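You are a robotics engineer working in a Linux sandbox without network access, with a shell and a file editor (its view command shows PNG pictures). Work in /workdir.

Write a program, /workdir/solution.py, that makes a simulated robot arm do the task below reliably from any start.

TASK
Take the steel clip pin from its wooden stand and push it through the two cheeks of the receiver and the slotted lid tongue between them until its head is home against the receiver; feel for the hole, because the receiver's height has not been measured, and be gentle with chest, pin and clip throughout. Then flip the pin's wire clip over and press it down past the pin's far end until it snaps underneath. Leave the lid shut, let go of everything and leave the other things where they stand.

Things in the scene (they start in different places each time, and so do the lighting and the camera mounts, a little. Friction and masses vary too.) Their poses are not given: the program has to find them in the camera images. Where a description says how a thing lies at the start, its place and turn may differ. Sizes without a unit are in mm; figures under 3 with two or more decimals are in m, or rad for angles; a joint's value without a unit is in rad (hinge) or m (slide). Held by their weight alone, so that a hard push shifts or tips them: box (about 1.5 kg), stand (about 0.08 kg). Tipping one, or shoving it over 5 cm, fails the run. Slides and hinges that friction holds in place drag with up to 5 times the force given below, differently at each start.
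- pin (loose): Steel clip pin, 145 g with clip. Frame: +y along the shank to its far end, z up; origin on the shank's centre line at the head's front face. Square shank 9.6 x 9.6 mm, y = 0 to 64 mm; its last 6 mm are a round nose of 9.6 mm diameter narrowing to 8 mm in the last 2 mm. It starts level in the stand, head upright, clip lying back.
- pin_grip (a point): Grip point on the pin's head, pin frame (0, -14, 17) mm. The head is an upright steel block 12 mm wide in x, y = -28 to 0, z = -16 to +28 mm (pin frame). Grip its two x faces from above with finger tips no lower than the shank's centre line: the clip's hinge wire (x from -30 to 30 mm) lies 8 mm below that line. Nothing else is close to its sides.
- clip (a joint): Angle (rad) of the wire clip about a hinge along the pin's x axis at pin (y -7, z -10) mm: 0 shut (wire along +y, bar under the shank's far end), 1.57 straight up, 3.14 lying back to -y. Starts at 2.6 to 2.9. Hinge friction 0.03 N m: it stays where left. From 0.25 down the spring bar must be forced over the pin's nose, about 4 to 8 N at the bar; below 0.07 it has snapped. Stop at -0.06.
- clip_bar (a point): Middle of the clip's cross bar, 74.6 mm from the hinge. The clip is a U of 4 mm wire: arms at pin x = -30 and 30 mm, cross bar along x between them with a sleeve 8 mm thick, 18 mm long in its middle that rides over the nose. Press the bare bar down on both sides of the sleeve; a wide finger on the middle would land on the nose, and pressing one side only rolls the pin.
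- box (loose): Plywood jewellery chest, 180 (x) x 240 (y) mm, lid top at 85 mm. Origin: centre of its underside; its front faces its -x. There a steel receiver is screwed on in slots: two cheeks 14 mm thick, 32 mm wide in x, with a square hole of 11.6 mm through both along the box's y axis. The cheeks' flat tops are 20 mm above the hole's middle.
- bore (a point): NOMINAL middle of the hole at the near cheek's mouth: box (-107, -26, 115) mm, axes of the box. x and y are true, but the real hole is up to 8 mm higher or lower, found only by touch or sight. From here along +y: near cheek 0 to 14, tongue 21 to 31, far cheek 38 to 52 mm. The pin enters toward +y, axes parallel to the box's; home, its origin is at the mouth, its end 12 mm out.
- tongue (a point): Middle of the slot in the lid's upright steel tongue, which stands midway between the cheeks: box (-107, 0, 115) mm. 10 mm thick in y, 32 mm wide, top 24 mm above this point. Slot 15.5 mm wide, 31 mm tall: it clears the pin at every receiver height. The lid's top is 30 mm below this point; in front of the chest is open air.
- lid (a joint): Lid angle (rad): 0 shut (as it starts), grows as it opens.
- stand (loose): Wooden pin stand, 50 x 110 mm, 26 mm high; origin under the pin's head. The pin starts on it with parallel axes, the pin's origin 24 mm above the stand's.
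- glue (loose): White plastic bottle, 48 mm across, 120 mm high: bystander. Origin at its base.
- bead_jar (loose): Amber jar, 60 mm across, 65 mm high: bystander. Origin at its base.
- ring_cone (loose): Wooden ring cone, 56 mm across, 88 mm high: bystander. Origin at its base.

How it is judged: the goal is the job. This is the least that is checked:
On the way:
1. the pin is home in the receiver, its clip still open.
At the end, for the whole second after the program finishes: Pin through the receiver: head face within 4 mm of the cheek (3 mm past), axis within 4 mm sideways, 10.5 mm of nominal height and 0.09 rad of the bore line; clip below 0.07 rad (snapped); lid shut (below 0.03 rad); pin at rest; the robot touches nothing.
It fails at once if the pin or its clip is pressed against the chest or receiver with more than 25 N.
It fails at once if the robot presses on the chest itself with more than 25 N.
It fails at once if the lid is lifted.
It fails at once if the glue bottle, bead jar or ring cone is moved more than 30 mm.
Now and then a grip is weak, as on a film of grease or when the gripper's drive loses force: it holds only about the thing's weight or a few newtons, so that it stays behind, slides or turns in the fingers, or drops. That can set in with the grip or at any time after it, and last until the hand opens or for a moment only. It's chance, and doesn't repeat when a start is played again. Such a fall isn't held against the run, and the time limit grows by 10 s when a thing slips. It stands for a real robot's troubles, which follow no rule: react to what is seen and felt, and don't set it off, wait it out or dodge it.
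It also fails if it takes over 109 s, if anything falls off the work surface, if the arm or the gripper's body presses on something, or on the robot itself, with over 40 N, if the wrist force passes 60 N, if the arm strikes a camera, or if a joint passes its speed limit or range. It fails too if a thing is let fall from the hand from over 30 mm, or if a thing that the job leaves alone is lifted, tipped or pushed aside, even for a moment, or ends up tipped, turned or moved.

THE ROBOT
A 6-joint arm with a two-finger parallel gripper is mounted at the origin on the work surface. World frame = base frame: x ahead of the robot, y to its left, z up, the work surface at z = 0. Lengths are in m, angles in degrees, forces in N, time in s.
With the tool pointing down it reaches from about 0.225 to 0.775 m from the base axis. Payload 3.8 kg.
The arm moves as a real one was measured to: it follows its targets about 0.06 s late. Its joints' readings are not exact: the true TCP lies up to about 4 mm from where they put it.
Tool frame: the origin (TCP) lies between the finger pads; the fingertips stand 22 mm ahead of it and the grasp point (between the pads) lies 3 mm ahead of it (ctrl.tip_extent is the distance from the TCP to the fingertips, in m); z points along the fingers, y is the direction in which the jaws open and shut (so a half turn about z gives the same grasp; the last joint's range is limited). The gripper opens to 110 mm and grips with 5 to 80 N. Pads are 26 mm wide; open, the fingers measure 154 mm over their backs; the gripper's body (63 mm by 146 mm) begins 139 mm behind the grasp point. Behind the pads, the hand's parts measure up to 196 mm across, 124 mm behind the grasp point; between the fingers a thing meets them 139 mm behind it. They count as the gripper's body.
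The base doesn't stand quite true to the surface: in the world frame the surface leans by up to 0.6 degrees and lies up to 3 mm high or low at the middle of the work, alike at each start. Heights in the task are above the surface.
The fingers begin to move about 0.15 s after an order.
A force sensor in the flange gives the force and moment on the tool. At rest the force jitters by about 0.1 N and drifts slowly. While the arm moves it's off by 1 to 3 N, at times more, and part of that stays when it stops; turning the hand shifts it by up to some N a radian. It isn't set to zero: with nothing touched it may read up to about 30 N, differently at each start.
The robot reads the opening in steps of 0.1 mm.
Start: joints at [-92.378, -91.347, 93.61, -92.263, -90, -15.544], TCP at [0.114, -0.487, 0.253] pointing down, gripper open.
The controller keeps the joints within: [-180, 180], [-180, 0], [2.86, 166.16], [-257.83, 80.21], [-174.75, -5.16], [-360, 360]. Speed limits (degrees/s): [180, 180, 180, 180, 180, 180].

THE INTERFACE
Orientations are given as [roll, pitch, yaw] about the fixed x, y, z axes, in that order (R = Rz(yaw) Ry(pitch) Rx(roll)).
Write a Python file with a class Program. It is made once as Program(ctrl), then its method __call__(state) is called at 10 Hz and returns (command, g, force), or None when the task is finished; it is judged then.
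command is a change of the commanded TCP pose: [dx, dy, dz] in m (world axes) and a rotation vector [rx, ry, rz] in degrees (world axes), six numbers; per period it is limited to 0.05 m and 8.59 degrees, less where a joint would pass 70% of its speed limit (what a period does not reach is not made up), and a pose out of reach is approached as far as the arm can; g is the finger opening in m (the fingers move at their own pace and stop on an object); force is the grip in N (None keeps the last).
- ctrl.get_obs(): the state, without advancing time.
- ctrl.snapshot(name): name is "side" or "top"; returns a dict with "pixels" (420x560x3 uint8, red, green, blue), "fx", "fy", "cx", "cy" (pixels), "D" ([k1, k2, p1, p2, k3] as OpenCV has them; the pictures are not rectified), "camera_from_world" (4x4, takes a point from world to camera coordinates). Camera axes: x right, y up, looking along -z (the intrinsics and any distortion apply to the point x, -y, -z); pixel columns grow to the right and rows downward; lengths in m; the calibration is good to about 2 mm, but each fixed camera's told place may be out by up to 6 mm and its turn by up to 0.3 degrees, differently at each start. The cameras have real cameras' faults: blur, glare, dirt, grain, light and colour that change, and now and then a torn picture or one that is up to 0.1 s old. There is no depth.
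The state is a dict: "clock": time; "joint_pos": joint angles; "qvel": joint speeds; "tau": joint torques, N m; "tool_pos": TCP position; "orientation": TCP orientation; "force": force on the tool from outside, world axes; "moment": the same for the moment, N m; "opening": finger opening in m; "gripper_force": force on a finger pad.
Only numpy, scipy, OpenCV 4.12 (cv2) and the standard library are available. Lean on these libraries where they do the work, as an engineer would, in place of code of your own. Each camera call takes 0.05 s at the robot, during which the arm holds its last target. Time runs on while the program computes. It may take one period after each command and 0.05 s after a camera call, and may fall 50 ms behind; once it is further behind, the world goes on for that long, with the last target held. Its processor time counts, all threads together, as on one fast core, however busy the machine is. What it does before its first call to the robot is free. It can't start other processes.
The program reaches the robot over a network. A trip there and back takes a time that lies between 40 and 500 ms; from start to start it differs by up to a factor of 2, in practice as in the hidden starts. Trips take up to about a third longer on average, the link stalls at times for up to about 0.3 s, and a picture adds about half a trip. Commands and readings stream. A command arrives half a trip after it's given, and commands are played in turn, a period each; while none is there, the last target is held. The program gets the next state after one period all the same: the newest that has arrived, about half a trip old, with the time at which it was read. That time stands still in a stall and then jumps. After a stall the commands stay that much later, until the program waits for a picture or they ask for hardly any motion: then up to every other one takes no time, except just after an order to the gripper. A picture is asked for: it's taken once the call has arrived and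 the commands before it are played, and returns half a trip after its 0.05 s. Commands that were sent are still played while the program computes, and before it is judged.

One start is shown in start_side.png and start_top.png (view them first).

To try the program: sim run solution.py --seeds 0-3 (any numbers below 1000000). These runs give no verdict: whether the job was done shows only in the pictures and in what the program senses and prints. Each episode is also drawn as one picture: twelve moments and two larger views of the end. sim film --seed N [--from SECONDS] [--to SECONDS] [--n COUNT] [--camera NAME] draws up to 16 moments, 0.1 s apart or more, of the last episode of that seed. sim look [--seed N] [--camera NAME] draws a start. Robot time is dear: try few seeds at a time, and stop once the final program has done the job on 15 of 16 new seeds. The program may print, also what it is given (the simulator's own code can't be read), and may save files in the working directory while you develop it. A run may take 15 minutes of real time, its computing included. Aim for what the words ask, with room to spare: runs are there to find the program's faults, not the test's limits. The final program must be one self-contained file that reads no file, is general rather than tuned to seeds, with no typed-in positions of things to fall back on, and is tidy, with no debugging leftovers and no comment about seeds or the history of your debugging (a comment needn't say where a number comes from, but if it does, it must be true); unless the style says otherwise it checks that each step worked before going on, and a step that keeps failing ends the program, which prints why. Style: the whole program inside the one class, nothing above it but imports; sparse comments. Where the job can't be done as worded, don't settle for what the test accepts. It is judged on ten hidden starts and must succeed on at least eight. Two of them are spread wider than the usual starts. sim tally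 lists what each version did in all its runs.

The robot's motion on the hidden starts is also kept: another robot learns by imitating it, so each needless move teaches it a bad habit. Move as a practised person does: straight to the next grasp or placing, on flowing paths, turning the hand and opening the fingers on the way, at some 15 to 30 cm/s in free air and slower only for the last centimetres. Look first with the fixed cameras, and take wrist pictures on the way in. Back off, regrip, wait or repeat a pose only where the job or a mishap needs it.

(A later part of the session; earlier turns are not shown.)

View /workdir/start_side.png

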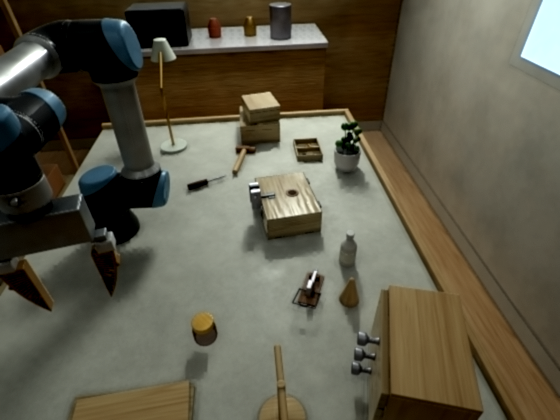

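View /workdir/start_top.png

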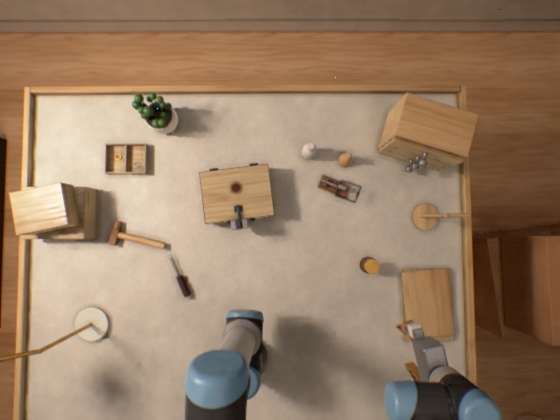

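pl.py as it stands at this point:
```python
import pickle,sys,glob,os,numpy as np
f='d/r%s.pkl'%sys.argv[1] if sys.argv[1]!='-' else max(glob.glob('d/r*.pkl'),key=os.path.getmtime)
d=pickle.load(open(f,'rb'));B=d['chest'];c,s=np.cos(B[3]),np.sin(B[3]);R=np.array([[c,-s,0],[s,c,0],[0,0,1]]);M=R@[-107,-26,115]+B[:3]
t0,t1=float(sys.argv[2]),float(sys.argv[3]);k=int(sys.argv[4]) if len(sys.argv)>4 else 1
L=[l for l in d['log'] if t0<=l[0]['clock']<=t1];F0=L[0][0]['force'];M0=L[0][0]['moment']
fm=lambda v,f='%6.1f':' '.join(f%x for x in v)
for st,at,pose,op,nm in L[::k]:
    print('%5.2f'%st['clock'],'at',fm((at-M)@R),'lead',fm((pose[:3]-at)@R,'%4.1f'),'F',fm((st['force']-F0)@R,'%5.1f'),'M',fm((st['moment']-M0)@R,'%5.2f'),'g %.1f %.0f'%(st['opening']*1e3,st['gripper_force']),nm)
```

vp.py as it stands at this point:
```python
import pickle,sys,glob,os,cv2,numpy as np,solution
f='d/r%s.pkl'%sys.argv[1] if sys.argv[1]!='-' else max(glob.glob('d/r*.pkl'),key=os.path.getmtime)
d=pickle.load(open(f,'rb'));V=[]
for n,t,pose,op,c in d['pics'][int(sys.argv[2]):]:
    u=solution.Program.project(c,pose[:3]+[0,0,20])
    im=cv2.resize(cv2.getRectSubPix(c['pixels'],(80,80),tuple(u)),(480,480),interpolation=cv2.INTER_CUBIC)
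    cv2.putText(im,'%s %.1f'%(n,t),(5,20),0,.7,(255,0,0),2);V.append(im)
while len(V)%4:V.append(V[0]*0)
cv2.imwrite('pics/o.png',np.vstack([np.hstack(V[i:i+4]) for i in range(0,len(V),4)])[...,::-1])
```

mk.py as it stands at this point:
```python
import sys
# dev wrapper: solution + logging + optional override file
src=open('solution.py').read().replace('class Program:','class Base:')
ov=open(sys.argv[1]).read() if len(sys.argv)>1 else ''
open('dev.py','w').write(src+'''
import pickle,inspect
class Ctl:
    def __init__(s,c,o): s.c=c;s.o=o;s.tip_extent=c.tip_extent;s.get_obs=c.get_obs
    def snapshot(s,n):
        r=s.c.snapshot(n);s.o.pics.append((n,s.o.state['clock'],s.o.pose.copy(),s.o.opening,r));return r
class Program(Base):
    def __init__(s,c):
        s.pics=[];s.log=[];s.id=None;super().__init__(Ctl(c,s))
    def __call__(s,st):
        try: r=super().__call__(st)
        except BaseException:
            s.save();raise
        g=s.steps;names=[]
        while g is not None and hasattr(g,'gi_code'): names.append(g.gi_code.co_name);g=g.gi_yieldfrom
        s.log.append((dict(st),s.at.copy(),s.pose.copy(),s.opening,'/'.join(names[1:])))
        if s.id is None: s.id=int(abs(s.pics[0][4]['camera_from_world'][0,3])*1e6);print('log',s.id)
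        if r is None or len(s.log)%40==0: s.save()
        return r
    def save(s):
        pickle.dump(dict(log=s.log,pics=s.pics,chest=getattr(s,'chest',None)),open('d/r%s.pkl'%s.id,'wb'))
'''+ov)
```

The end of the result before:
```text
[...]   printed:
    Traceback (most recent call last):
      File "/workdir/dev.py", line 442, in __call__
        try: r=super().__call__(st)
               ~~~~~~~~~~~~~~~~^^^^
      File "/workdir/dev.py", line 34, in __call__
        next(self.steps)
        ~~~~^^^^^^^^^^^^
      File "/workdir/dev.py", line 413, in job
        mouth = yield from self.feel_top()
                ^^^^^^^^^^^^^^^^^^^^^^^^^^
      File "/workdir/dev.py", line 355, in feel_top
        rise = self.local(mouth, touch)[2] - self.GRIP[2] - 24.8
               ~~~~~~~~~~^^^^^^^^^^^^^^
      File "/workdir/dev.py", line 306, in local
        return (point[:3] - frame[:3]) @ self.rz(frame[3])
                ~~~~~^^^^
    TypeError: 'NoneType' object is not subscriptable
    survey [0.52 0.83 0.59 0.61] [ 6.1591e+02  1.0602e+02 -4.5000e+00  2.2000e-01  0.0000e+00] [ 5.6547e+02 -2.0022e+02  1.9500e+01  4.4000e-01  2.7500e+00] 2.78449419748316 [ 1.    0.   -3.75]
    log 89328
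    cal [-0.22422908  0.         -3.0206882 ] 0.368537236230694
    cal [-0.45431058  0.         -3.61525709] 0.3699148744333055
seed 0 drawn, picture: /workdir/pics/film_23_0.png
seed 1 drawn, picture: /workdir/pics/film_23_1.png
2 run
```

```bash
cd /workdir; python3 pl.py 111150 9.5 40; echo; python3 pl.py 89328 4 40 2; python3 vp.py 89328 2
```

View /workdir/pics/o.png

```text
 9.50 at   -3.8  -75.3   40.1 lead  0.1  0.1 -0.3 F   0.0   0.0   0.0 M  0.00  0.00  0.00 g 9.5 70 feel_top/feel
 9.60 at   -3.8  -75.3   40.1 lead  0.1  0.1 -0.9 F   0.3   0.1   0.3 M -0.01  0.01 -0.01 g 9.5 70 feel_top/feel
 9.70 at   -3.8  -75.2   40.1 lead  0.1  0.0 -1.4 F   0.2   0.0   0.4 M -0.01  0.01 -0.02 g 9.5 70 feel_top/feel
 9.80 at   -3.8  -75.2   39.7 lead  0.1  0.0 -1.5 F   0.2   0.3   0.1 M  0.01  0.01 -0.01 g 9.5 70 feel_top/feel
 9.90 at   -3.8  -75.3   39.2 lead  0.1  0.1 -1.5 F  -0.0   0.3   0.2 M -0.01 -0.00 -0.01 g 9.5 70 feel_top/feel
10.00 at   -3.8  -75.3   38.7 lead  0.1  0.0 -1.5 F   0.4   0.1   0.4 M -0.00  0.01 -0.00 g 9.5 70 feel_top/feel
10.10 at   -3.8  -75.3   38.2 lead  0.1  0.0 -1.5 F   0.3   0.1   0.6 M  0.00  0.02 -0.04 g 9.5 70 feel_top/feel
10.20 at   -3.8  -75.2   37.8 lead  0.1  0.0 -1.5 F   0.2   0.2   0.5 M  0.01  0.01  0.01 g 9.5 70 feel_top/feel
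10.30 at   -3.8  -75.2   37.3 lead  0.1  0.0 -1.5 F   0.5   0.0   0.8 M -0.00 -0.01 -0.03 g 9.5 70 feel_top/feel
10.40 at   -3.8  -75.3   36.8 lead  0.1  0.0 -1.5 F   0.1   0.4   0.6 M  0.02  0.02 -0.02 g 9.5 70 feel_top/feel
10.50 at   -3.8  -75.3   36.3 lead  0.1  0.0 -1.5 F   0.4   0.5   0.8 M  0.01  0.01 -0.02 g 9.5 70 feel_top/feel
10.60 at   -3.8  -75.3   35.8 lead  0.1  0.0 -1.5 F   0.7   0.5   0.9 M  0.01  0.02 -0.02 g 9.5 70 feel_top/feel
10.70 at   -3.8  -75.3   35.3 lead  0.1  0.0 -1.5 F   0.7   0.5   0.7 M  0.03  0.01 -0.02 g 9.5 70 feel_top/feel
10.80 at   -3.8  -75.3   34.8 lead  0.1  0.1 -1.6 F   0.1   0.2   0.6 M  0.03  0.01 -0.02 g 9.5 70 feel_top/feel
10.90 at   -3.8  -75.3   34.3 lead  0.1  0.1 -1.5 F   0.5   0.6   0.9 M  0.01  0.01 -0.02 g 9.5 70 feel_top/feel
11.00 at   -3.8  -75.3   33.7 lead  0.1  0.1 -1.5 F   0.6   0.6   0.2 M  0.02  0.00 -0.02 g 9.5 70 feel_top/feel
11.10 at   -3.8  -75.3   33.3 lead  0.1  0.0 -1.6 F   0.4   0.0   0.4 M  0.02  0.01 -0.03 g 9.5 70 feel_top/feel
11.20 at   -3.8  -75.3   32.8 lead -0.1 -0.8  1.2 F  -0.4  -0.2   2.1 M -0.11  0.18  0.01 g 9.5 70 glide
11.30 at   -3.7  -75.3   32.5 lead -0.6 -5.3  4.9 F  -1.0  -1.5   4.6 M -0.29  0.38  0.06 g 9.5 70 glide
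11.40 at   -3.6  -75.4   32.1 lead -0.6 -12.9  5.2 F  -1.5  -2.3   6.8 M -0.40  0.50  0.09 g 9.5 70 glide
11.50 at   -3.9  -75.9   33.3 lead -0.4 -19.3  2.4 F   0.1   1.1  -1.2 M  0.14  0.01 -0.02 g 9.5 70 glide
11.60 at   -4.3  -79.3   36.1 lead -0.0 -16.2 -7.9 F  -0.3   1.3   0.2 M  0.12  0.04 -0.02 g 9.5 70 glide
11.70 at   -4.3  -85.8   37.3 lead  0.0 -9.7 -16.7 F   0.1   0.2   0.4 M  0.03  0.01 -0.02 g 9.5 70 glide
11.80 at   -4.3  -93.1   36.1 lead  0.1 -2.4 -23.0 F  -0.0  -0.1   1.0 M -0.17  0.10 -0.03 g 9.5 70 glide
11.90 at   -4.1  -95.5   30.6 lead -0.2  1.7 -21.9 F   1.2   0.1   0.3 M -0.03  0.00 -0.03 g 9.5 70 glide
12.00 at   -4.3  -95.6   22.9 lead  0.1  4.1 -14.5 F   0.7  -0.1  -0.2 M  0.02  0.01 -0.02 g 9.5 70 glide
12.10 at   -4.3  -95.5   15.3 lead  0.1  4.0 -7.0 F   0.4   0.2  -0.4 M -0.00 -0.03 -0.02 g 9.5 70 insert/settle
12.20 at   -4.4  -94.4    9.8 lead  0.2  2.9 -1.5 F   0.8   0.0   0.4 M -0.00 -0.05 -0.01 g 9.5 70 insert/settle
12.30 at   -4.5  -92.3    8.2 lead  0.2  0.8  0.2 F  -0.2   0.9  -0.2 M  0.09 -0.01 -0.01 g 9.5 70 insert/settle
12.40 at   -4.4  -91.5    8.2 lead  0.1  0.0  0.2 F  -0.2   0.5   0.5 M  0.03  0.02 -0.02 g 9.5 70 insert/tare
12.50 at   -4.4  -91.5    8.2 lead  0.1  0.0  0.1 F   0.2   0.4   0.6 M  0.03  0.01 -0.02 g 9.5 70 insert/tare
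12.60 at   -4.4  -91.5    8.2 lead  0.1  0.7  0.1 F   0.4   0.4   0.5 M  0.02  0.02 -0.01 g 9.5 70 insert
12.70 at   -4.3  -91.5    8.2 lead  0.1  1.5  0.1 F   0.2   0.6   0.3 M  0.02  0.01  0.01 g 9.5 70 insert
12.80 at   -4.4  -91.5    8.2 lead  0.1  2.1  0.1 F  -0.1   0.5   0.6 M -0.01  0.01 -0.02 g 9.5 70 insert
12.90 at   -4.3  -91.1    8.2 lead  0.1  2.4  0.1 F   0.0   0.5   0.5 M -0.01  0.02 -0.03 g 9.5 70 insert
13.00 at   -4.3  -90.3    8.2 lead  0.1  2.4  0.1 F   0.4  -0.0   0.3 M  0.02  0.01 -0.02 g 9.5 70 insert
13.10 at   -4.4  -89.6    8.2 lead  0.1  2.4  0.1 F   0.3   0.4   0.0 M  0.01  0.02 -0.00 g 9.5 70 insert
13.20 at   -4.4  -88.9    8.2 lead  0.1  2.4  0.1 F   0.3   0.2   0.6 M  0.01  0.01 -0.02 g 9.5 70 insert
13.30 at   -4.4  -88.2    8.2 lead  0.1  2.4  0.1 F   0.4  -0.3  -0.4 M -0.01  0.01 -0.02 g 9.5 70 insert
13.40 at   -4.4  -87.5    8.2 lead  0.1  2.4  0.1 F  -0.0  -0.1   0.2 M  0.01  0.02 -0.00 g 9.5 70 insert
13.50 at   -4.4  -86.8    8.2 lead  0.1  2.4  0.1 F  -0.1   0.1   0.1 M -0.00  0.02 -0.01 g 9.5 70 insert
13.60 at   -4.4  -86.1    8.2 lead  0.1  2.4  0.1 F  -0.1  -0.1   0.0 M -0.00  0.01 -0.02 g 9.5 70 insert
13.70 at   -4.4  -85.3    8.2 lead  0.1  2.4  0.1 F   0.3  -0.1  -0.0 M -0.00  0.00 -0.01 g 9.5 70 insert
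13.80 at   -4.4  -84.7    8.2 lead  0.1  2.5  0.1 F   0.0  -1.5   0.4 M -0.39  0.01 -0.02 g 9.5 70 insert
13.90 at   -4.3  -84.2    8.2 lead  0.1  2.0  0.1 F  -0.2  -3.6   0.8 M -1.15  0.10 -0.01 g 9.5 70 

 4.19 at   -3.5 -284.5  -37.0 lead  0.6 -1.9 -9.9 F   0.0   0.0   0.0 M  0.00  0.00  0.00 g 35.0 0 pick/glide
 4.40 at   -3.0 -285.6  -42.0 lead  0.6 -2.9 -22.0 F  -0.1   0.0   1.6 M -0.00 -0.01  0.00 g 35.0 0 pick/glide
 4.60 at   -2.5 -288.0  -59.5 lead  0.3 -0.8 -18.3 F   0.8  -0.9   0.5 M -0.01 -0.01 -0.00 g 35.0 0 pick/glide
 4.80 at   -2.3 -288.8  -73.5 lead  0.0 -0.0 -13.5 F   0.5  -0.2   0.8 M -0.01 -0.01 -0.02 g 35.0 0 pick/glide
 5.00 at   -2.4 -288.7  -85.4 lead  0.1 -0.1 -1.6 F  -0.4  -0.9   0.2 M  0.02  0.00 -0.02 g 35.0 0 pick
 5.20 at   -2.3 -288.8  -87.0 lead  0.0 -0.0  0.0 F   0.3  -0.2   0.3 M -0.00 -0.01 -0.00 g 35.0 0 pick
 5.39 at   -2.3 -288.8  -87.0 lead  0.1 -0.0  2.6 F   0.1  -0.2   0.3 M  0.01  0.06 -0.00 g 9.5 70 carry/glide
 5.60 at   -2.4 -288.7  -86.2 lead  0.2 -0.2 17.1 F  -0.0   0.1  -1.7 M  0.00 -0.00 -0.00 g 10.6 16 carry/glide
 5.80 at   -2.4 -288.8  -74.6 lead  0.1 -0.1 34.6 F   0.2  -0.6  -1.2 M -0.05  0.06  0.00 g 11.3 4 carry/glide
 6.00 at   -2.4 -288.7  -51.1 lead  0.1 -0.1 50.5 F  -1.4  -1.4  -0.6 M -0.03  0.01 -0.01 g 1.3 0 carry/glide
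 6.20 at   -2.2 -288.9  -13.3 lead  0.3 10.5 48.8 F  -0.2   0.8  -0.0 M -0.03 -0.01 -0.00 g 0.4 0 carry/glide
 6.40 at   -2.0 -284.8   25.0 lead  1.8 52.4 15.9 F   0.5  -0.2   0.6 M -0.17  0.00  0.00 g 0.4 0 carry/glide
 6.60 at   -0.6 -248.5   41.0 lead  2.1 65.3  0.5 F   0.0  -0.9  -0.6 M -0.05 -0.01 -0.02 g 0.4 0 carry/glide
 6.80 at    1.1 -198.9   41.4 lead  2.1 62.7  0.6 F  -0.7   0.0  -2.3 M -0.01  0.00 -0.04 g 0.4 0 carry/glide
 6.99 at    2.7 -152.3   41.8 lead  1.2 48.8 -2.3 F  -0.3  -1.0  -0.5 M  0.03  0.02 -0.05 g 0.4 0 carry/glide
 7.20 at    3.9 -112.8   40.8 lead  0.1 27.3 -7.5 F  -1.1  -0.4  -0.6 M  0.03  0.02 -0.05 g 0.4 0 carry/glide
 7.40 at    4.0  -89.7   35.1 lead -0.0 12.0 -4.9 F  -0.5  -1.4  -0.1 M  0.05  0.04 -0.06 g 0.4 0 carry/glide
 7.59 at    4.0  -79.4   31.0 lead  0.0  1.7 -0.7 F  -0.7  -0.9  -0.4 M  0.06  0.03 -0.07 g 0.4 0 carry/wait
 8.17 at    4.0  -77.7   30.2 lead  0.0  0.0  0.0 F  -0.1  -1.2   0.1 M -0.02  0.02 -0.09 g 0.4 0 feel_top/feel/tare
 8.37 at    4.0  -77.6   30.2 lead  0.0 -0.0 -0.5 F  -0.3  -1.3   0.3 M -0.02  0.03 -0.07 g 0.4 0 feel_top/feel
 8.57 at    4.0  -77.6   30.1 lead -0.0 -0.0 -1.3 F  -0.4  -1.2   0.0 M -0.02  0.02 -0.07 g 0.4 0 feel_top/feel
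 8.76 at    4.0  -77.6   29.1 lead -0.0 -0.0 -1.4 F  -0.1  -1.1   0.4 M -0.02  0.02 -0.07 g 0.4 0 feel_top/feel
 8.97 at    4.0  -77.6   28.1 lead  0.0 -0.0 -1.3 F  -0.4  -1.1   0.3 M -0.01  0.03 -0.06 g 0.4 0 feel_top/feel
 9.17 at    4.0  -77.6   27.1 lead -0.0 -0.0 -1.3 F  -0.7  -1.2   0.3 M -0.00  0.04 -0.06 g 0.4 0 feel_top/feel
 9.37 at    4.0  -77.6   26.1 lead  0.0 -0.0 -1.3 F  -0.3  -1.1   0.5 M -0.01  0.03 -0.07 g 0.4 0 feel_top/feel
 9.57 at    4.0  -77.7   25.1 lead -0.0  0.0 -1.4 F  -0.2  -1.0   0.5 M -0.01  0.04 -0.06 g 0.4 0 feel_top/feel
 9.77 at    4.0  -77.6   24.1 lead -0.0 -0.0 -1.3 F  -0.2  -0.8   0.8 M  0.00  0.03 -0.06 g 0.4 0 feel_top/feel
 9.97 at    4.0  -77.7   23.1 lead  0.0 -0.0 -1.3 F  -0.7  -0.8   0.1 M -0.01  0.02 -0.06 g 0.4 0 feel_top/feel
10.17 at    4.0  -77.7   22.1 lead  0.0  0.0 -1.3 F  -0.5  -0.7   0.9 M -0.01  0.02 -0.06 g 0.4 0 feel_top/feel
10.37 at    4.0  -77.7   21.1 lead -0.0  0.0 -1.3 F  -0.4  -1.0   0.3 M -0.02  0.02 -0.05 g 0.4 0 feel_top/feel
10.56 at    4.0  -77.6   20.1 lead -0.0 -0.0 -1.4 F  -0.3  -0.9   0.1 M -0.00  0.03 -0.07 g 0.4 0 feel_top/feel
10.76 at    4.0  -77.6   19.1 lead -0.0 -0.0 -1.4 F  -0.6  -0.7   0.1 M  0.00  0.02 -0.07 g 0.4 0 feel_top/feel
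```

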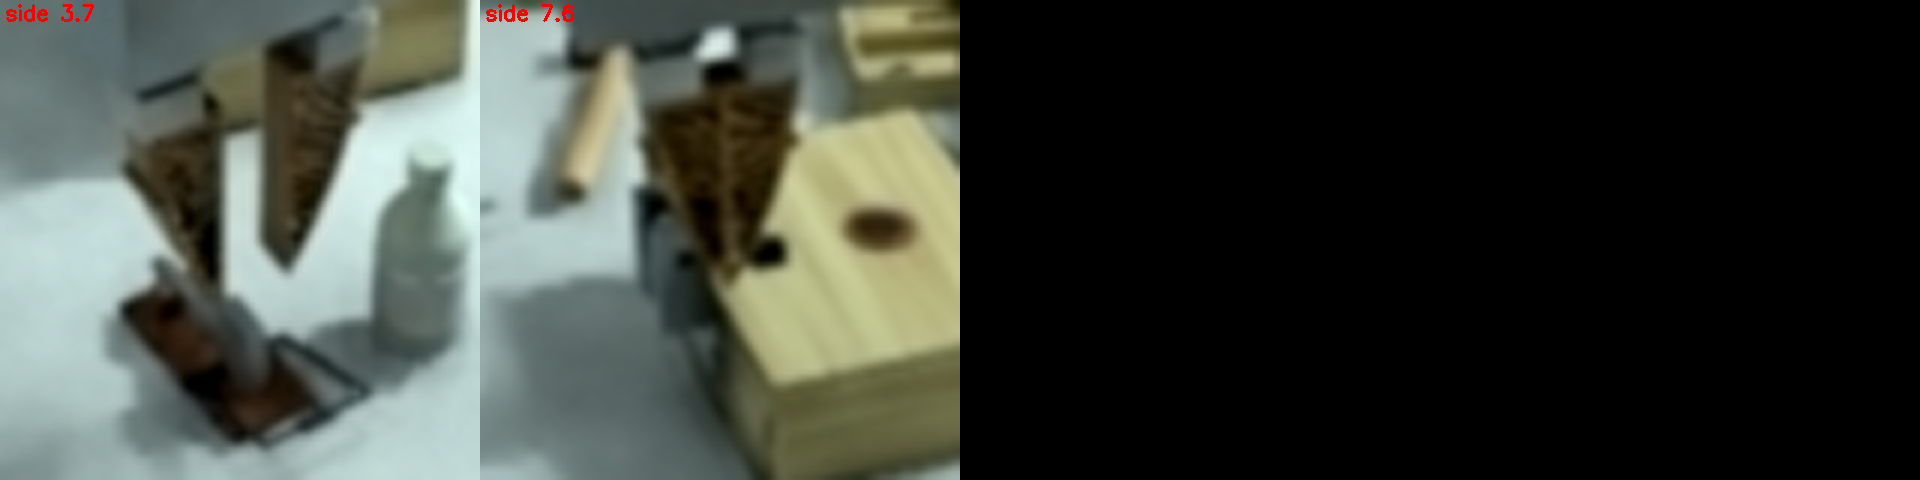

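```bash
cd /workdir; cat > e3.py <<'E'
    def extra(s,mouth):
        yield from s.glide((s.hand(mouth,s.GRIP+[0,-53,29]),60),(s.hand(mouth,s.GRIP+[-26,-53,29]),80),(s.hand(mouth,s.GRIP+[-26,-53,10]),80),blend=6)
        yield from s.settle()
        t=yield from s.feel([1,0,0],12,0.7)
        dx=s.local(mouth,t)[0]+20.8;print('dx',dx,'yaw',mouth[3]*57.3,mouth[:2])
        mouth[:3]=s.place(mouth,[dx,0,0])
        yield from s.glide((s.hand(mouth,s.GRIP+[-25,-53,10]),60),(s.hand(mouth,s.GRIP+[-25,-53,29]),60),blend=6)
E
python3 mk.py e3.py; sim run dev.py --seeds 0,2,3,4 2>&1 | grep -v drawn
```

```text
seed 0: ran (17.23 s, 0.53 s of it while the program computed)
  peaks (forces smoothed over 0.04 s; joint_speed as a share of its limit): {'wrist_N': 5.96, 'joint_speed': 0.23}
  printed:
    survey [0.29 0.8  0.66 0.41] [ 6.0971e+02  1.6800e+02 -4.5000e+00 -2.4000e-01  0.0000e+00] [ 6.1887e+02 -2.4646e+02  1.9500e+01 -7.0000e-02  2.7500e+00] 2.605280692986607 [0.25 0.   6.25]
    log 111150
    cal [-2.64746831  0.          2.93308826] 0.49894413536227045
    cal [-1.98435264  0.          3.10718921] 0.45913522482357916
    rise 3.8076534292130866
    dx -2.1936894082969935 yaw -13.762310911507004 [494.15185561 163.79037301]
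    short 62.59364915727569 [-2.78856665e-13 -5.97142857e+01  8.52651283e-14]
    Stopped: not home
seed 2: ran (31.3 s, 0.62 s of it while the program computed)
  peaks (forces smoothed over 0.04 s; joint_speed as a share of its limit): {'wrist_N': 5.88, 'joint_speed': 0.25}
  printed:
    survey [0.41 0.81 0.71 0.28] [ 6.1136e+02  1.6430e+02 -4.5000e+00 -2.1000e-01  0.0000e+00] [ 5.8149e+02 -3.1549e+02  1.9500e+01 -1.3000e-01  2.7500e+00] 2.8023214402816126 [0.75 0.   1.75]
    log 123394
    cal [ 2.88925986  0.         11.56799424] 0.4082500977072583
    cal [3.28456407 0.         4.59723625] 0.5319330681620675
    rise -1.0291387452399086
    dx -1.0317627903387923 yaw -11.776585631027116 [495.60404405 159.61366254]
    short 3.412172403668891 [ 4.78998958e-13 -6.50754210e-01  7.10542736e-14]
seed 3: ran (29.89 s, 0.49 s of it while the program computed)
  peaks (forces smoothed over 0.04 s; joint_speed as a share of its limit): {'wrist_N': 6.04, 'joint_speed': 0.25}
  printed:
    survey [0.36 0.82 0.65 0.44] [ 5.461e+02  5.857e+01 -4.500e+00  3.000e-02  0.000e+00] [ 4.3926e+02 -2.3938e+02  1.9500e+01 -4.0000e-02  2.7500e+00] 2.7701353362034578 [-0.75  0.   -7.5 ]
    log 101017
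    cal [1.9063865  0.         3.08230298] 0.34808160827801726
    cal [ 1.47771954  0.         -0.62120591] 0.53705030817444
    rise 0.8781071288250466
    dx -0.5755713265889355 yaw 1.820485364799081 [439.57083256  29.11499646]
    short 1.6040923765789248 [7.71167826e-14 7.25034722e-01 1.42108547e-14]
seed 4: ran (32.89 s, 0.62 s of it while the program computed)
  peaks (forces smoothed over 0.04 s; joint_speed as a share of its limit): {'wrist_N': 5.79, 'joint_speed': 0.26}
  printed:
    survey [0.43 0.8  0.63 0.5 ] [ 6.1784e+02  3.2090e+01 -4.5000e+00 -2.1000e-01  0.0000e+00] [ 5.9784e+02 -2.4082e+02  1.9500e+01  4.2000e-01  2.7500e+00] 2.8299712117281124 [-0.75  0.    2.25]
    log 101185
    cal [-4.62784293  0.          5.93197027] 0.3753543269735523
    cal [-3.19464692  0.          1.85727737] 0.5856663989034525
    rise -0.7906134210790192
    dx -0.6905430283614926 yaw -12.085351847306407 [509.79286091  27.29716655]
    short 1.4395362051657814 [-7.53923436e-14  1.38726734e+00 -6.38215567e-03]
4 run
```

```bash
cd /workdir; python3 pl.py 111150 8.5 11.3; python3 pl.py 123394 16.5 40; python3 vp.py 123394 2; ls -t pics | head -4
```

```bash
cd /workdir; sim film --seed 2 --from 21 --to 31 --n 16 --camera side
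```

```text
 8.59 at   -3.9  -79.5   41.8 lead  0.1  4.2 -1.5 F   0.0   0.0   0.0 M  0.00  0.00  0.00 g 6.6 70 carry/wait
 9.06 at   -3.8  -75.3   40.2 lead  0.0  0.1  0.0 F  -0.6  -0.8   2.0 M -0.17  0.16  0.03 g 6.6 70 carry/wait
 9.16 at   -3.7  -75.4   40.3 lead -0.0  0.1 -0.0 F  -0.4  -0.8   2.1 M -0.17  0.16  0.03 g 6.6 70 feel_top/feel/tare
 9.26 at   -3.7  -75.3   40.3 lead  0.0  0.1 -0.0 F  -0.7  -1.1   2.1 M -0.18  0.16  0.04 g 6.6 70 feel_top/feel/tare
 9.36 at   -3.8  -75.4   40.2 lead  0.0  0.1 -0.5 F  -0.7  -0.8   1.9 M -0.17  0.15  0.03 g 6.6 70 feel_top/feel
 9.46 at   -3.7  -75.4   40.2 lead  0.0  0.1 -1.0 F  -0.5  -0.9   2.1 M -0.17  0.16  0.03 g 6.6 70 feel_top/feel
 9.56 at   -3.7  -75.3   40.3 lead  0.0  0.1 -1.5 F  -0.5  -0.7   2.3 M -0.18  0.18  0.03 g 6.6 70 feel_top/feel
 9.66 at   -3.7  -75.4   39.9 lead -0.0  0.1 -1.6 F  -0.4  -1.8   2.6 M -0.30  0.17  0.03 g 6.6 70 feel_top/feel
 9.76 at   -3.7  -75.4   39.4 lead -0.0  0.2 -1.6 F  -0.4  -1.9   3.0 M -0.36  0.15  0.03 g 6.6 70 feel_top/feel
 9.86 at   -3.7  -75.5   38.9 lead -0.0  0.2 -1.7 F  -0.9  -2.1   3.2 M -0.41  0.15  0.01 g 6.6 70 feel_top/feel
 9.96 at   -3.7  -75.5   38.5 lead -0.3  0.1  1.2 F  -0.5  -2.3   4.0 M -0.46  0.18  0.03 g 6.6 70 extra/glide
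10.06 at   -3.6  -75.5   38.0 lead -4.7 -0.1  5.0 F  -0.3  -1.7   4.4 M -0.49  0.18  0.03 g 6.6 70 extra/glide
10.16 at   -3.6  -75.5   37.6 lead -12.3 -0.1  5.5 F  -0.3  -2.0   4.4 M -0.54  0.09  0.01 g 6.6 70 extra/glide
10.26 at   -3.7  -75.4   39.1 lead -19.8 -0.2  4.0 F   0.6   1.3   1.8 M  0.52 -0.35 -0.03 g 6.6 70 extra/glide
10.36 at   -6.9  -75.5   41.9 lead -23.2 -0.0 -1.1 F   0.9  -0.4   0.5 M  0.01 -0.10 -0.02 g 6.6 70 extra/glide
10.46 at  -13.6  -75.6   43.0 lead -16.7  0.1 -9.7 F   0.5   0.6  -0.5 M -0.00 -0.01 -0.00 g 6.6 70 extra/glide
10.56 at  -21.3  -75.6   42.9 lead -8.9  0.0 -16.4 F   0.2   0.2   0.5 M -0.03  0.06 -0.01 g 6.6 70 extra/glide
10.66 at  -28.1  -75.6   41.5 lead -2.2  0.0 -17.4 F   0.5  -0.6   1.5 M  0.01  0.18 -0.00 g 6.6 70 extra/glide
10.76 at  -30.2  -75.5   35.7 lead -0.1 -0.0 -11.7 F  -0.8  -0.7   1.4 M -0.01  0.06 -0.00 g 6.6 70 extra/settle
10.86 at  -30.3  -75.6   28.5 lead  0.1  0.0 -4.5 F  -0.2  -0.2   0.0 M  0.00 -0.03 -0.02 g 6.6 70 extra/settle
10.96 at  -30.4  -75.6   24.6 lead  0.2  0.1 -0.6 F   0.4   0.5  -0.5 M -0.01 -0.01 -0.01 g 6.6 70 extra/settle
11.06 at  -30.4  -75.6   23.8 lead  0.2  0.1  0.2 F   0.2   0.1   0.1 M -0.01  0.01 -0.01 g 6.6 70 extra/feel/tare
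11.16 at  -30.3  -75.6   23.9 lead  0.1  0.1  0.2 F  -0.4   0.2   0.2 M -0.02  0.00 -0.00 g 6.6 70 extra/feel/tare
11.26 at  -30.3  -75.6   23.9 lead  0.6  0.1  0.1 F  -0.2  -0.0   0.1 M -0.02  0.02  0.00 g 6.6 70 extra/feel
16.57 at   -6.5  -79.4    4.6 lead  0.1  1.9  0.1 F   0.0   0.0   0.0 M  0.00  0.00  0.00 g 9.5 70 insert
16.67 at   -6.5  -78.8    4.6 lead  0.1  2.0  0.1 F  -0.2   0.1  -0.7 M  0.01 -0.01 -0.00 g 9.5 70 insert
16.77 at   -6.5  -78.1    4.6 lead  0.1  2.0  0.1 F  -0.2  -0.2  -0.2 M  0.00  0.00 -0.00 g 9.5 70 insert
16.88 at   -6.5  -77.3    4.6 lead  0.1  1.9  0.1 F  -0.4  -0.4  -0.0 M  0.01 -0.01  0.01 g 9.5 70 insert
16.98 at   -6.5  -76.6    4.6 lead  0.1  3.8  0.1 F  -0.1  -0.3  -0.3 M -0.00 -0.00  0.00 g 9.5 70 insert
17.07 at   -6.5  -75.9    4.6 lead  0.1  5.7  0.1 F  -0.3   0.4  -0.7 M  0.01 -0.01  0.00 g 9.5 70 insert
17.17 at   -6.5  -74.6    4.6 lead  0.1  7.0  0.1 F  -1.0  -0.6  -0.3 M -0.04 -0.00  0.01 g 9.5 70 insert
17.27 at   -6.5  -72.1    4.6 lead  0.1  7.0  0.1 F  -0.1   0.0  -0.5 M  0.00 -0.01  0.01 g 9.5 70 insert
17.37 at   -6.5  -69.5    4.6 lead  0.1  7.0  0.1 F  -0.4   0.8  -0.2 M  0.01 -0.01  0.02 g 9.5 70 insert
17.48 at   -6.5  -66.8    4.6 lead  0.1  6.8  0.1 F  -0.0  -0.5  -1.1 M  0.00 -0.00 -0.00 g 9.5 70 insert
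17.57 at   -6.5  -64.1    4.6 lead  0.1  6.8  0.1 F   0.1   0.3  -0.5 M -0.00 -0.02  0.01 g 9.5 70 insert
17.68 at   -6.5  -61.6    4.6 lead  0.1  6.8  0.1 F  -0.4  -0.2  -0.4 M  0.01 -0.00  0.00 g 9.5 70 insert
17.77 at   -6.5  -59.3    4.6 lead  0.1  7.0  0.1 F  -0.4  -0.2  -1.0 M  0.00  0.00  0.00 g 9.5 70 insert
17.87 at   -6.5  -56.7    4.6 lead  0.1  7.0  0.1 F  -0.2   0.2  -0.0 M -0.00 -0.01 -0.01 g 9.5 70 insert
17.98 at   -6.5  -53.9    4.6 lead  0.1  6.9  0.1 F  -0.7  -0.3   0.2 M  0.01 -0.01 -0.01 g 9.5 70 insert
18.07 at   -6.5  -51.7    4.6 lead  0.1  7.2  0.1 F  -0.0  -0.2   0.3 M -0.02 -0.01  0.00 g 9.5 70 insert
18.17 at   -6.5  -49.2    4.6 lead  0.1  7.2  0.1 F   0.3  -0.1  -0.0 M  0.01 -0.02  0.01 g 9.5 70 insert
18.27 at   -6.5  -46.4    4.6 lead  0.1  7.1  0.1 F   0.2   0.6   0.2 M -0.01 -0.01  0.02 g 9.5 70 insert
18.37 at   -6.5  -44.1    4.6 lead  0.1  7.3  0.1 F  -0.1   0.0   0.5 M -0.00 -0.01  0.02 g 9.5 70 insert
18.48 at   -6.5  -41.2    4.6 lead  0.1  7.0  0.1 F  -0.3   0.5  -0.4 M  0.00 -0.01 -0.00 g 9.5 70 insert
18.57 at   -6.5  -38.7    4.6 lead  0.1  7.0  0.1 F  -0.3   0.6  -0.9 M  0.01 -0.01  0.00 g 9.5 70 insert
18.67 at   -6.5  -36.4    4.6 lead  0.1  7.3  0.1 F   0.2  -0.1  -0.2 M -0.00 -0.00  0.01 g 9.5 70 insert
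18.77 at   -6.5  -33.5    4.6 lead  0.1  7.0  0.1 F  -0.2   1.0  -0.4 M -0.01 -0.00  0.01 g 9.5 70 insert
18.87 at   -6.5  -31.2    4.6 lead  0.1  7.2  0.1 F   0.2   0.3  -0.2 M -0.01 -0.01  0.00 g 9.5 70 insert
18.97 at   -6.5  -28.6    4.6 lead  0.1  6.4  0.1 F  -0.3   0.7  -0.5 M -0.01 -0.01 -0.01 g 9.5 70 insert
18.97 at   -6.5  -28.6    4.6 lead  0.1  6.4  0.1 F  -0.3   0.7  -0.5 M -0.01 -0.01 -0.01 g 9.5 70 insert
19.17 at   -6.5  -24.0    4.6 lead  0.1  2.0  0.1 F  -0.5   0.4  -0.0 M  0.09 -0.01 -0.00 g 9.5 70 insert
19.27 at   -6.5  -23.6    4.6 lead  0.1  2.0  0.1 F  -0.3  -0.6  -0.4 M -0.04 -0.00 -0.00 g 9.5 70 insert
19.37 at   -6.5  -22.3    4.6 lead  0.1  1.3  0.1 F  -0.1   0.2  -0.3 M  0.06 -0.01  0.01 g 9.5 70 insert
19.47 at   -6.5  -22.0    4.6 lead  0.1  1.6  0.1 F   0.1   0.1  -0.1 M -0.00  0.00  0.01 g 9.5 70 insert
19.57 at   -6.5  -21.6    4.6 lead  0.1  1.7  0.1 F  -0.9  -1.6   0.2 M -0.65  0.14  0.02 g 9.5 70 insert
19.67 at   -6.5  -21.5    4.7 lead  0.1 -0.8  0.1 F  -1.5  -5.6   2.0 M -1.80  0.42  0.04 g 9.5 70 flip
19.77 at   -6.5  -21.0    4.7 lead  0.1 -1.3  0.1 F  -1.7  -5.5   2.1 M -1.83  0.52  0.04 g 9.5 70 flip
19.88 at   -6.5  -21.0    4.6 lead  0.1 -1.3  0.1 F  -0.6   0.5  -0.4 M -0.00  0.05  0.01 g 9.5 70 flip
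19.98 at   -6.5  -22.3    4.6 lead  0.1 -0.0  0.1 F  -0.2  -0.4   0.7 M -0.10  0.06  0.02 g 12.7 0 flip
20.07 at   -6.4  -22.4    4.7 lead  0.0 -0.2  2.6 F   0.1   0.6   0.8 M  0.02  0.02  0.01 g 31.6 0 flip/glide
20.17 at   -6.4  -22.4    4.8 lead -0.0 -0.8 10.0 F  -0.2   0.2   0.9 M  0.02  0.01  0.01 g 34.6 0 flip/glide
20.27 at   -6.5  -22.5    5.3 lead  0.1 -1.7 21.7 F  -0.1   0.7   0.2 M  0.01 -0.01  0.01 g 35.0 0 flip/glide
20.38 at   -6.6  -22.8    8.8 lead  0.2 -2.6 32.9 F  -0.0   0.5  -0.8 M  0.02  0.03  0.02 g 35.0 0 flip/glide
20.48 at   -6.6  -23.4   17.1 lead  0.2 -11.5 31.7 F   0.1   1.1   0.2 M  0.01  0.04  0.02 g 35.0 0 flip/glide
20.57 at   -6.5  -24.4   29.8 lead  0.1 -26.1 18.9 F  -0.9   0.5  -1.1 M  0.01  0.02  0.00 g 35.0 0 flip/glide
20.67 at   -6.2  -26.6   42.1 lead -0.2 -39.8  6.6 F   0.4   3.9   2.9 M  0.41 -0.03  0.01 g 35.0 0 flip/glide
20.77 at   -6.2  -37.8   48.7 lead -0.2 -44.4  0.0 F   0.1   3.2   2.4 M  0.16 -0.04  0.02 g 35.0 0 flip/glide
20.88 at   -6.5  -53.5   48.8 lead  0.1 -44.6 -0.0 F  -0.5   0.2   1.3 M -0.21  0.01  0.01 g 35.0 0 flip/glide
20.98 at   -6.5  -69.5   48.7 lead  0.1 -43.1 -0.3 F   0.9   0.6   1.9 M -0.33  0.00  0.02 g 35.0 0 flip/glide
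21.07 at   -6.5  -85.4   48.7 lead  0.1 -33.7 -9.2 F   0.2   1.9   2.0 M -0.45  0.00  0.01 g 35.0 0 flip/glide
21.17 at   -6.5  -99.8   48.6 lead  0.1 -22.8 -19.8 F  -0.8   0.6   1.7 M -0.62  0.01  0.01 g 35.0 0 flip/glide
21.27 at   -6.1 -113.1   47.0 lead -0.3 -7.4 -27.4 F  -1.0  -0.1   2.5 M -0.85 -0.04 -0.01 g 35.0 0 flip/glide
21.37 at   -6.2 -119.6   38.3 lead -0.2  4.0 -27.3 F  -0.8   0.2   1.8 M -0.88 -0.01  0.00 g 35.0 0 flip/glide
21.47 at   -6.4 -122.3   27.8 lead -0.0 11.5 -25.3 F  -0.9  -1.8   0.8 M -1.14 -0.01 -0.00 g 35.0 0 flip/glide
21.57 at   -6.4 -120.0   18.6 lead -0.0 14.1 -24.7 F  -0.6  -1.4   0.7 M -1.03  0.01 -0.01 g 35.0 0 flip/glide
21.67 at   -6.4 -115.3   10.0 lead -0.0 14.3 -22.2 F  -1.2   0.0   2.4 M -0.87 -0.00  0.01 g 35.0 0 flip/glide
21.77 at   -6.3 -109.9    0.8 lead -0.0 13.7 -12.8 F  -0.5  -0.5   1.6 M -0.88  0.00 -0.01 g 35.0 0 flip/glide
21.88 at   -6.5 -105.0   -7.2 lead  0.1 11.7 -0.9 F   0.9  -1.3   1.7 M -0.91  0.00  0.00 g 35.0 0 flip/glide
21.98 at   -6.6 -100.1  -12.0 lead  0.2  8.5  8.4 F  -0.0  -0.9   0.4 M -0.94  0.04  0.00 g 35.0 0 flip/glide
22.07 at   -6.6  -96.0  -11.5 lead  0.3  6.0 12.6 F   0.4  -0.3   0.7 M -0.88  0.05  0.01 g 35.0 0 flip/glide
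22.18 at   -6.5  -93.0   -7.3 lead  0.1  4.7 13.0 F  -0.0   0.2   1.4 M -0.86  0.02  0.01 g 35.0 0 flip/glide
22.27 at   -6.4  -91.4   -3.0 lead  0.0  5.2 13.2 F  -0.4  -0.9   0.5 M -1.10  0.07  0.04 g 35.0 0 flip/glide
22.38 at   -6.4  -89.8    2.0 lead  0.0  5.9 12.5 F   0.2  -1.2   0.1 M -1.21  0.07  0.04 g 35.0 0 flip/glide
22.47 at   -6.4  -88.1    6.2 lead  0.0  6.9 12.6 F  -0.3  -1.2  -0.6 M -1.18  0.03  0.00 g 35.0 0 flip/glide
22.57 at   -6.4  -85.9   11.0 lead -0.0  9.1 13.8 F   0.3  -1.6  -0.1 M -1.22 -0.02 -0.02 g 35.0 0 flip/glide
22.68 at   -6.4  -83.5   15.3 lead -0.0 11.4 15.3 F   0.2  -1.2  -0.1 M -1.23 -0.06 -0.03 g 35.0 1 flip/glide
22.77 at   -6.4  -80.5   19.9 lead  0.0 12.9 15.5 F  -0.5  -2.1   0.4 M -1.34 -0.03 -0.02 g 35.0 1 flip/glide
22.88 at   -6.4  -76.2   25.8 lead  0.0 13.4 13.9 F  -0.6  -0.9  -0.1 M -1.27 -0.05 -0.02 g 35.0 0 flip/glide
22.97 at   -6.3  -71.9   31.0 lead -0.1 14.3 12.5 F  -0.8  -1.2  -0.6 M -1.12 -0.09 -0.03 g 35.0 0 flip/glide
23.07 at   -6.4  -66.9   36.2 lead -0.0 14.7 10.7 F  -0.4  -0.9  -0.3 M -1.03 -0.10 -0.04 g 35.0 0 flip/glide
23.17 at   -6.4  -62.4   40.1 lead -0.0 15.9  9.7 F   0.2  -1.1   0.5 M -0.97 -0.09 -0.03 g 35.0 0 flip/glide
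23.27 at   -6.4  -56.7   44.2 lead -0.0 16.2  8.0 F  -0.1  -0.7   0.0 M -0.89 -0.09 -0.03 g 35.0 0 flip/glide
23.37 at   -6.4  -51.7   47.1 lead  0.0 17.3  6.8 F   0.0  -0.0   1.4 M -0.84 -0.11 -0.01 g 35.0 0 flip/glide
23.47 at   -6.4  -45.9   50.0 lead  0.0 17.8  5.1 F   0.1  -1.1   0.8 M -0.78 -0.10 -0.04 g 35.0 0 flip/glide
23.57 at   -6.4  -39.5   52.4 lead  0.0 17.7  3.1 F   0.6  -0.8   1.2 M -0.69 -0.11 -0.01 g 35.0 0 flip/glide
23.67 at   -6.4  -33.8   54.0 lead -0.0 18.4  1.2 F   0.2  -0.8   0.7 M -0.64 -0.11 -0.01 g 35.0 0 flip/glide
23.77 at   -6.3  -27.6   55.1 lead -0.1 18.4 -0.8 F   0.2  -0.5   1.7 M -0.58 -0.10 -0.01 g 35.0 0 flip/glide
23.88 at   -6.4  -20.7   55.4 lead -0.0 17.8 -2.6 F   0.0  -1.2   1.0 M -0.50 -0.06  0.00 g 35.0 0 flip/glide
23.98 at   -6.4  -14.4   55.0 lead -0.0 18.9 -5.1 F  -0.8  -1.7   1.4 M -0.40  0.02  0.01 g 35.0 0 flip/glide
24.07 at   -6.3   -8.1   54.1 lead -0.1 20.4 -8.3 F   0.2  -1.4   1.6 M -0.31 -0.00  0.00 g 35.0 0 flip/glide
24.18 at   -6.3   -1.5   52.3 lead -0.1 19.8 -10.6 F   0.6   0.1   2.3 M -0.22 -0.02  0.02 g 35.0 0 flip/glide
24.24 at   -6.3    3.5   50.3 lead -0.0 17.0 -10.2 F  -0.2  -0.2   2.7 M -0.14 -0.01  0.01 g 35.0 0 flip/glide
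24.37 at   -6.3   12.9   45.4 lead -0.0  7.1 -2.7 F  -0.5  -0.7   1.8 M -0.13 -0.03  0.00 g 35.0 0 press/glide
24.48 at   -6.5   18.6   41.6 lead  0.1 -0.0  8.0 F   0.1  -0.4   2.2 M -0.09 -0.03  0.02 g 35.0 0 press/glide
24.57 at   -6.6   20.2   40.6 lead  0.2 -3.0 16.8 F  -0.0  -0.4   0.9 M -0.16 -0.08  0.02 g 35.0 0 press/glide
24.68 at   -6.6   19.6   44.0 lead  0.2  3.5 17.1 F  -0.0  -0.3  -0.0 M  0.03  0.02 -0.00 g 35.0 0 press/glide
24.77 at   -6.5   18.3   51.0 lead  0.1 12.2 10.0 F   0.1   0.9   0.4 M  0.02  0.01  0.00 g 35.0 0 press/glide
24.88 at   -6.3   18.6   58.0 lead -0.1 14.6 -2.0 F   0.2  -0.5   2.1 M -0.16 -0.02  0.01 g 35.0 0 press/glide
24.97 at   -6.2   23.9   61.1 lead -0.2 11.3 -10.6 F  -0.4   0.9   1.4 M -0.02 -0.01  0.01 g 35.0 0 press/glide
25.07 at   -6.2   30.9   60.2 lead -0.2  8.3 -14.0 F  -0.3   0.5   1.9 M  0.14 -0.02  0.00 g 35.0 0 press/glide
25.18 at   -6.4   33.6   55.0 lead -0.0 10.3 -12.3 F  -0.0   0.7   1.0 M  0.05  0.01  0.01 g 35.0 0 press/glide
25.27 at   -6.4   35.8   50.2 lead -0.0 12.8 -11.1 F   0.0  -0.2   2.1 M -0.04 -0.01  0.00 g 35.0 1 press/glide
25.37 at   -6.3   39.8   46.1 lead -0.1 13.1 -11.0 F  -0.9   0.4   3.1 M  0.19 -0.02 -0.01 g 35.0 1 press/glide
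25.47 at   -6.3   44.5   42.5 lead -0.1 12.6 -11.6 F  -1.2   0.2   2.7 M  0.07 -0.04  0.01 g 35.0 1 press/glide
25.57 at   -6.3   49.4   38.4 lead -0.1 11.5 -12.0 F  -0.2  -0.8   2.7 M -0.12 -0.05 -0.00 g 35.0 0 press/glide
25.67 at   -6.3   53.3   34.7 lead -0.0 10.5 -13.3 F  -0.0  -0.3   2.6 M -0.12 -0.03  0.01 g 35.0 0 press/glide
25.77 at   -6.4   57.8   30.1 lead -0.0  7.1 -11.1 F  -0.4  -0.6   2.5 M -0.12 -0.02  0.01 g 35.0 0 press/glide
25.87 at   -6.4   61.1   25.9 lead -0.0  3.8 -6.9 F   0.2  -0.0   2.0 M -0.11 -0.01  0.00 g 35.0 0 press/settle
25.98 at   -6.4   63.9   21.0 lead  0.1  1.0 -2.0 F   0.1  -0.7   1.6 M -0.08 -0.05 -0.00 g 35.0 0 press/settle
26.07 at   -6.5   64.8   19.1 lead  0.1  0.1 -0.1 F  -0.0   0.1   2.0 M -0.10 -0.07  0.02 g 35.0 0 press/tare
26.17 at   -6.4   64.9   19.0 lead  0.0  0.0 -0.0 F   0.3  -0.4   1.9 M -0.12 -0.03  0.00 g 35.0 0 press/tare
26.27 at   -6.3   64.8   19.1 lead -0.0  0.3 -0.8 F  -0.1  -0.3   2.3 M -0.11 -0.04  0.01 g 35.0 0 press
26.37 at   -6.3   64.9   19.1 lead -0.0  0.7 -1.9 F  -0.1  -0.4   1.9 M -0.11 -0.02  0.00 g 35.0 0 press
26.48 at   -6.3   64.9   18.9 lead -0.1  1.0 -2.8 F   0.3  -0.5   2.2 M -0.13 -0.03  0.01 g 35.0 0 press
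26.57 at   -6.4   65.2   18.2 lead -0.0  1.1 -3.3 F  -0.0  -1.1   2.0 M -0.10 -0.02 -0.00 g 35.0 0 press
26.68 at   -6.3   65.6   17.1 lead -0.0  1.0 -3.2 F  -0.0  -0.4   2.2 M -0.09 -0.05  0.01 g 35.0 0 press
26.77 at   -6.4   65.9   15.9 lead -0.0  1.0 -3.2 F  -0.1  -0.5   2.6 M -0.08 -0.03 -0.01 g 35.0 0 press
26.88 at   -6.3   66.3   14.8 lead -0.1  0.9 -3.2 F  -0.4  -0.6   2.4 M -0.08 -0.04  0.00 g 35.0 0 press
26.98 at   -6.3   66.6   13.7 lead -0.1  0.9 -3.2 F  -0.7  -0.6   2.2 M -0.07 -0.05  0.01 g 35.0 0 press
27.07 at   -6.3   66.9   12.6 lead -0.0  0.8 -3.2 F  -0.4  -0.1   2.2 M -0.04 -0.05  0.01 g 35.0 0 press
27.17 at   -6.4   67.2   11.5 lead -0.0  0.9 -3.3 F   0.0  -0.3   2.4 M -0.04 -0.05  0.00 g 35.0 0 press
27.27 at   -6.4   67.5   10.4 lead -0.0  0.7 -3.4 F  -0.3   0.2   2.2 M -0.01 -0.05  0.00 g 35.0 0 press
27.37 at   -6.3   67.7    9.3 lead -0.0  0.7 -3.4 F  -1.0   0.6   2.6 M -0.01 -0.04 -0.00 g 35.0 0 press
27.48 at   -6.3   68.1    8.1 lead -0.0  0.6 -3.3 F  -0.2  -0.1   2.7 M -0.04 -0.05 -0.00 g 35.0 1 press
27.57 at   -6.3   68.3    7.0 lead -0.1  0.5 -3.4 F  -0.1  -0.7   3.8 M -0.06 -0.03 -0.00 g 35.0 1 press
27.68 at   -6.2   68.5    5.9 lead -0.2  0.5 -3.5 F   0.0  -0.3   5.0 M -0.08 -0.01 -0.00 g 35.0 2 press
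27.77 at   -6.2   68.8    4.9 lead -0.2  0.4 -3.6 F  -0.3   0.2   5.4 M -0.03  0.00  0.01 g 35.0 2 press
27.88 at   -6.2   68.9    3.8 lead -0.2  0.3 -3.6 F  -0.5  -0.3   6.7 M -0.08  0.02 -0.01 g 35.0 2 press
27.97 at   -6.1   69.1    2.8 lead -0.3  0.3 -3.8 F  -0.3   0.8   7.4 M  0.04  0.03  0.01 g 35.0 3 press
28.07 at   -6.2   69.3    1.5 lead -0.2  0.1 -3.7 F  -0.2   1.4   4.7 M  0.29 -0.01  0.01 g 35.0 1 press
28.17 at   -6.3   69.4    0.3 lead -0.1  0.1 -3.6 F  -0.1   1.3   4.0 M  0.29 -0.04  0.01 g 35.0 1 press
28.27 at   -6.2   69.5   -0.9 lead -0.1  0.1 -3.6 F  -0.2   0.7   4.2 M  0.26 -0.03  0.00 g 35.0 1 press
28.37 at   -6.3   69.6   -2.0 lead -0.1  0.0 -3.6 F   0.4   0.7   4.1 M  0.24 -0.06  0.01 g 35.0 1 press
28.47 at   -6.3   69.6   -3.3 lead -0.1 -0.0 -3.5 F   0.1   0.7   3.1 M  0.24 -0.05  0.01 g 35.0 1 press
28.57 at   -6.4   69.7   -4.6 lead -0.0 -0.0 -3.4 F   0.1   0.5   2.7 M  0.14 -0.06 -0.00 g 35.0 0 press
28.67 at   -6.3   69.6   -5.7 lead -0.1  0.0 -3.1 F   0.5   0.7   2.5 M  0.15 -0.07  0.02 g 35.0 0 press
28.77 at   -6.4   69.7   -6.9 lead -0.0 -0.0 -1.9 F   0.1   0.8   2.8 M  0.16 -0.06  0.01 g 35.0 0 press/settle
28.87 at   -6.4   69.7   -8.0 lead -0.0 -0.0 -0.8 F   0.7   1.0   2.6 M  0.16 -0.06  0.02 g 35.0 0 press/settle
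28.98 at   -6.4   69.7   -8.6 lead -0.0 -0.0  2.3 F   0.3   0.8   2.4 M  0.15 -0.07  0.02 g 35.0 0 glide
29.07 at   -6.3   69.7   -8.7 lead -0.1 -0.0  9.2 F   0.1   0.7   2.7 M  0.15 -0.07  0.01 g 35.0 0 glide
29.17 at   -6.5   69.7   -8.3 lead  0.1 -0.0 20.3 F  -0.1   0.8   1.8 M  0.09 -0.06  0.01 g 35.0 0 glide
29.27 at   -6.6   69.6   -5.5 lead  0.2  0.1 33.2 F  -0.0  -0.1   0.5 M  0.01  0.03  0.01 g 35.0 0 glide
29.38 at   -6.6   69.6    2.7 lead  0.2  0.1 42.0 F   0.5   0.6   1.0 M  0.01  0.02  0.01 g 35.0 0 glide
29.48 at   -6.5   69.6   15.0 lead  0.1  0.1 45.5 F   1.1   0.6   0.2 M  0.01  0.02 -0.01 g 35.0 0 glide
29.57 at   -6.5   69.6   29.5 lead  0.1  0.0 42.4 F  -0.0   0.6   0.8 M  0.01  0.01  0.01 g 35.0 0 glide
29.68 at   -6.3   69.7   47.8 lead -0.1 -0.0 31.0 F  -1.2   0.1   1.8 M  0.02  0.01  0.00 g 35.0 0 glide
29.77 at   -6.2   69.7   61.7 lead -0.2 -0.1 19.5 F  -1.2   0.5   1.5 M  0.03 -0.00  0.01 g 35.0 0 glide
29.87 at   -6.2   69.7   72.6 lead -0.2 -0.1  8.6 F  -0.9  -0.6   1.1 M  0.02 -0.01 -0.00 g 35.0 0 
o.png
film_27_4.png
film_27_3.png
film_27_2.png
```

```text
picture: /workdir/pics/part_0_2.png
```

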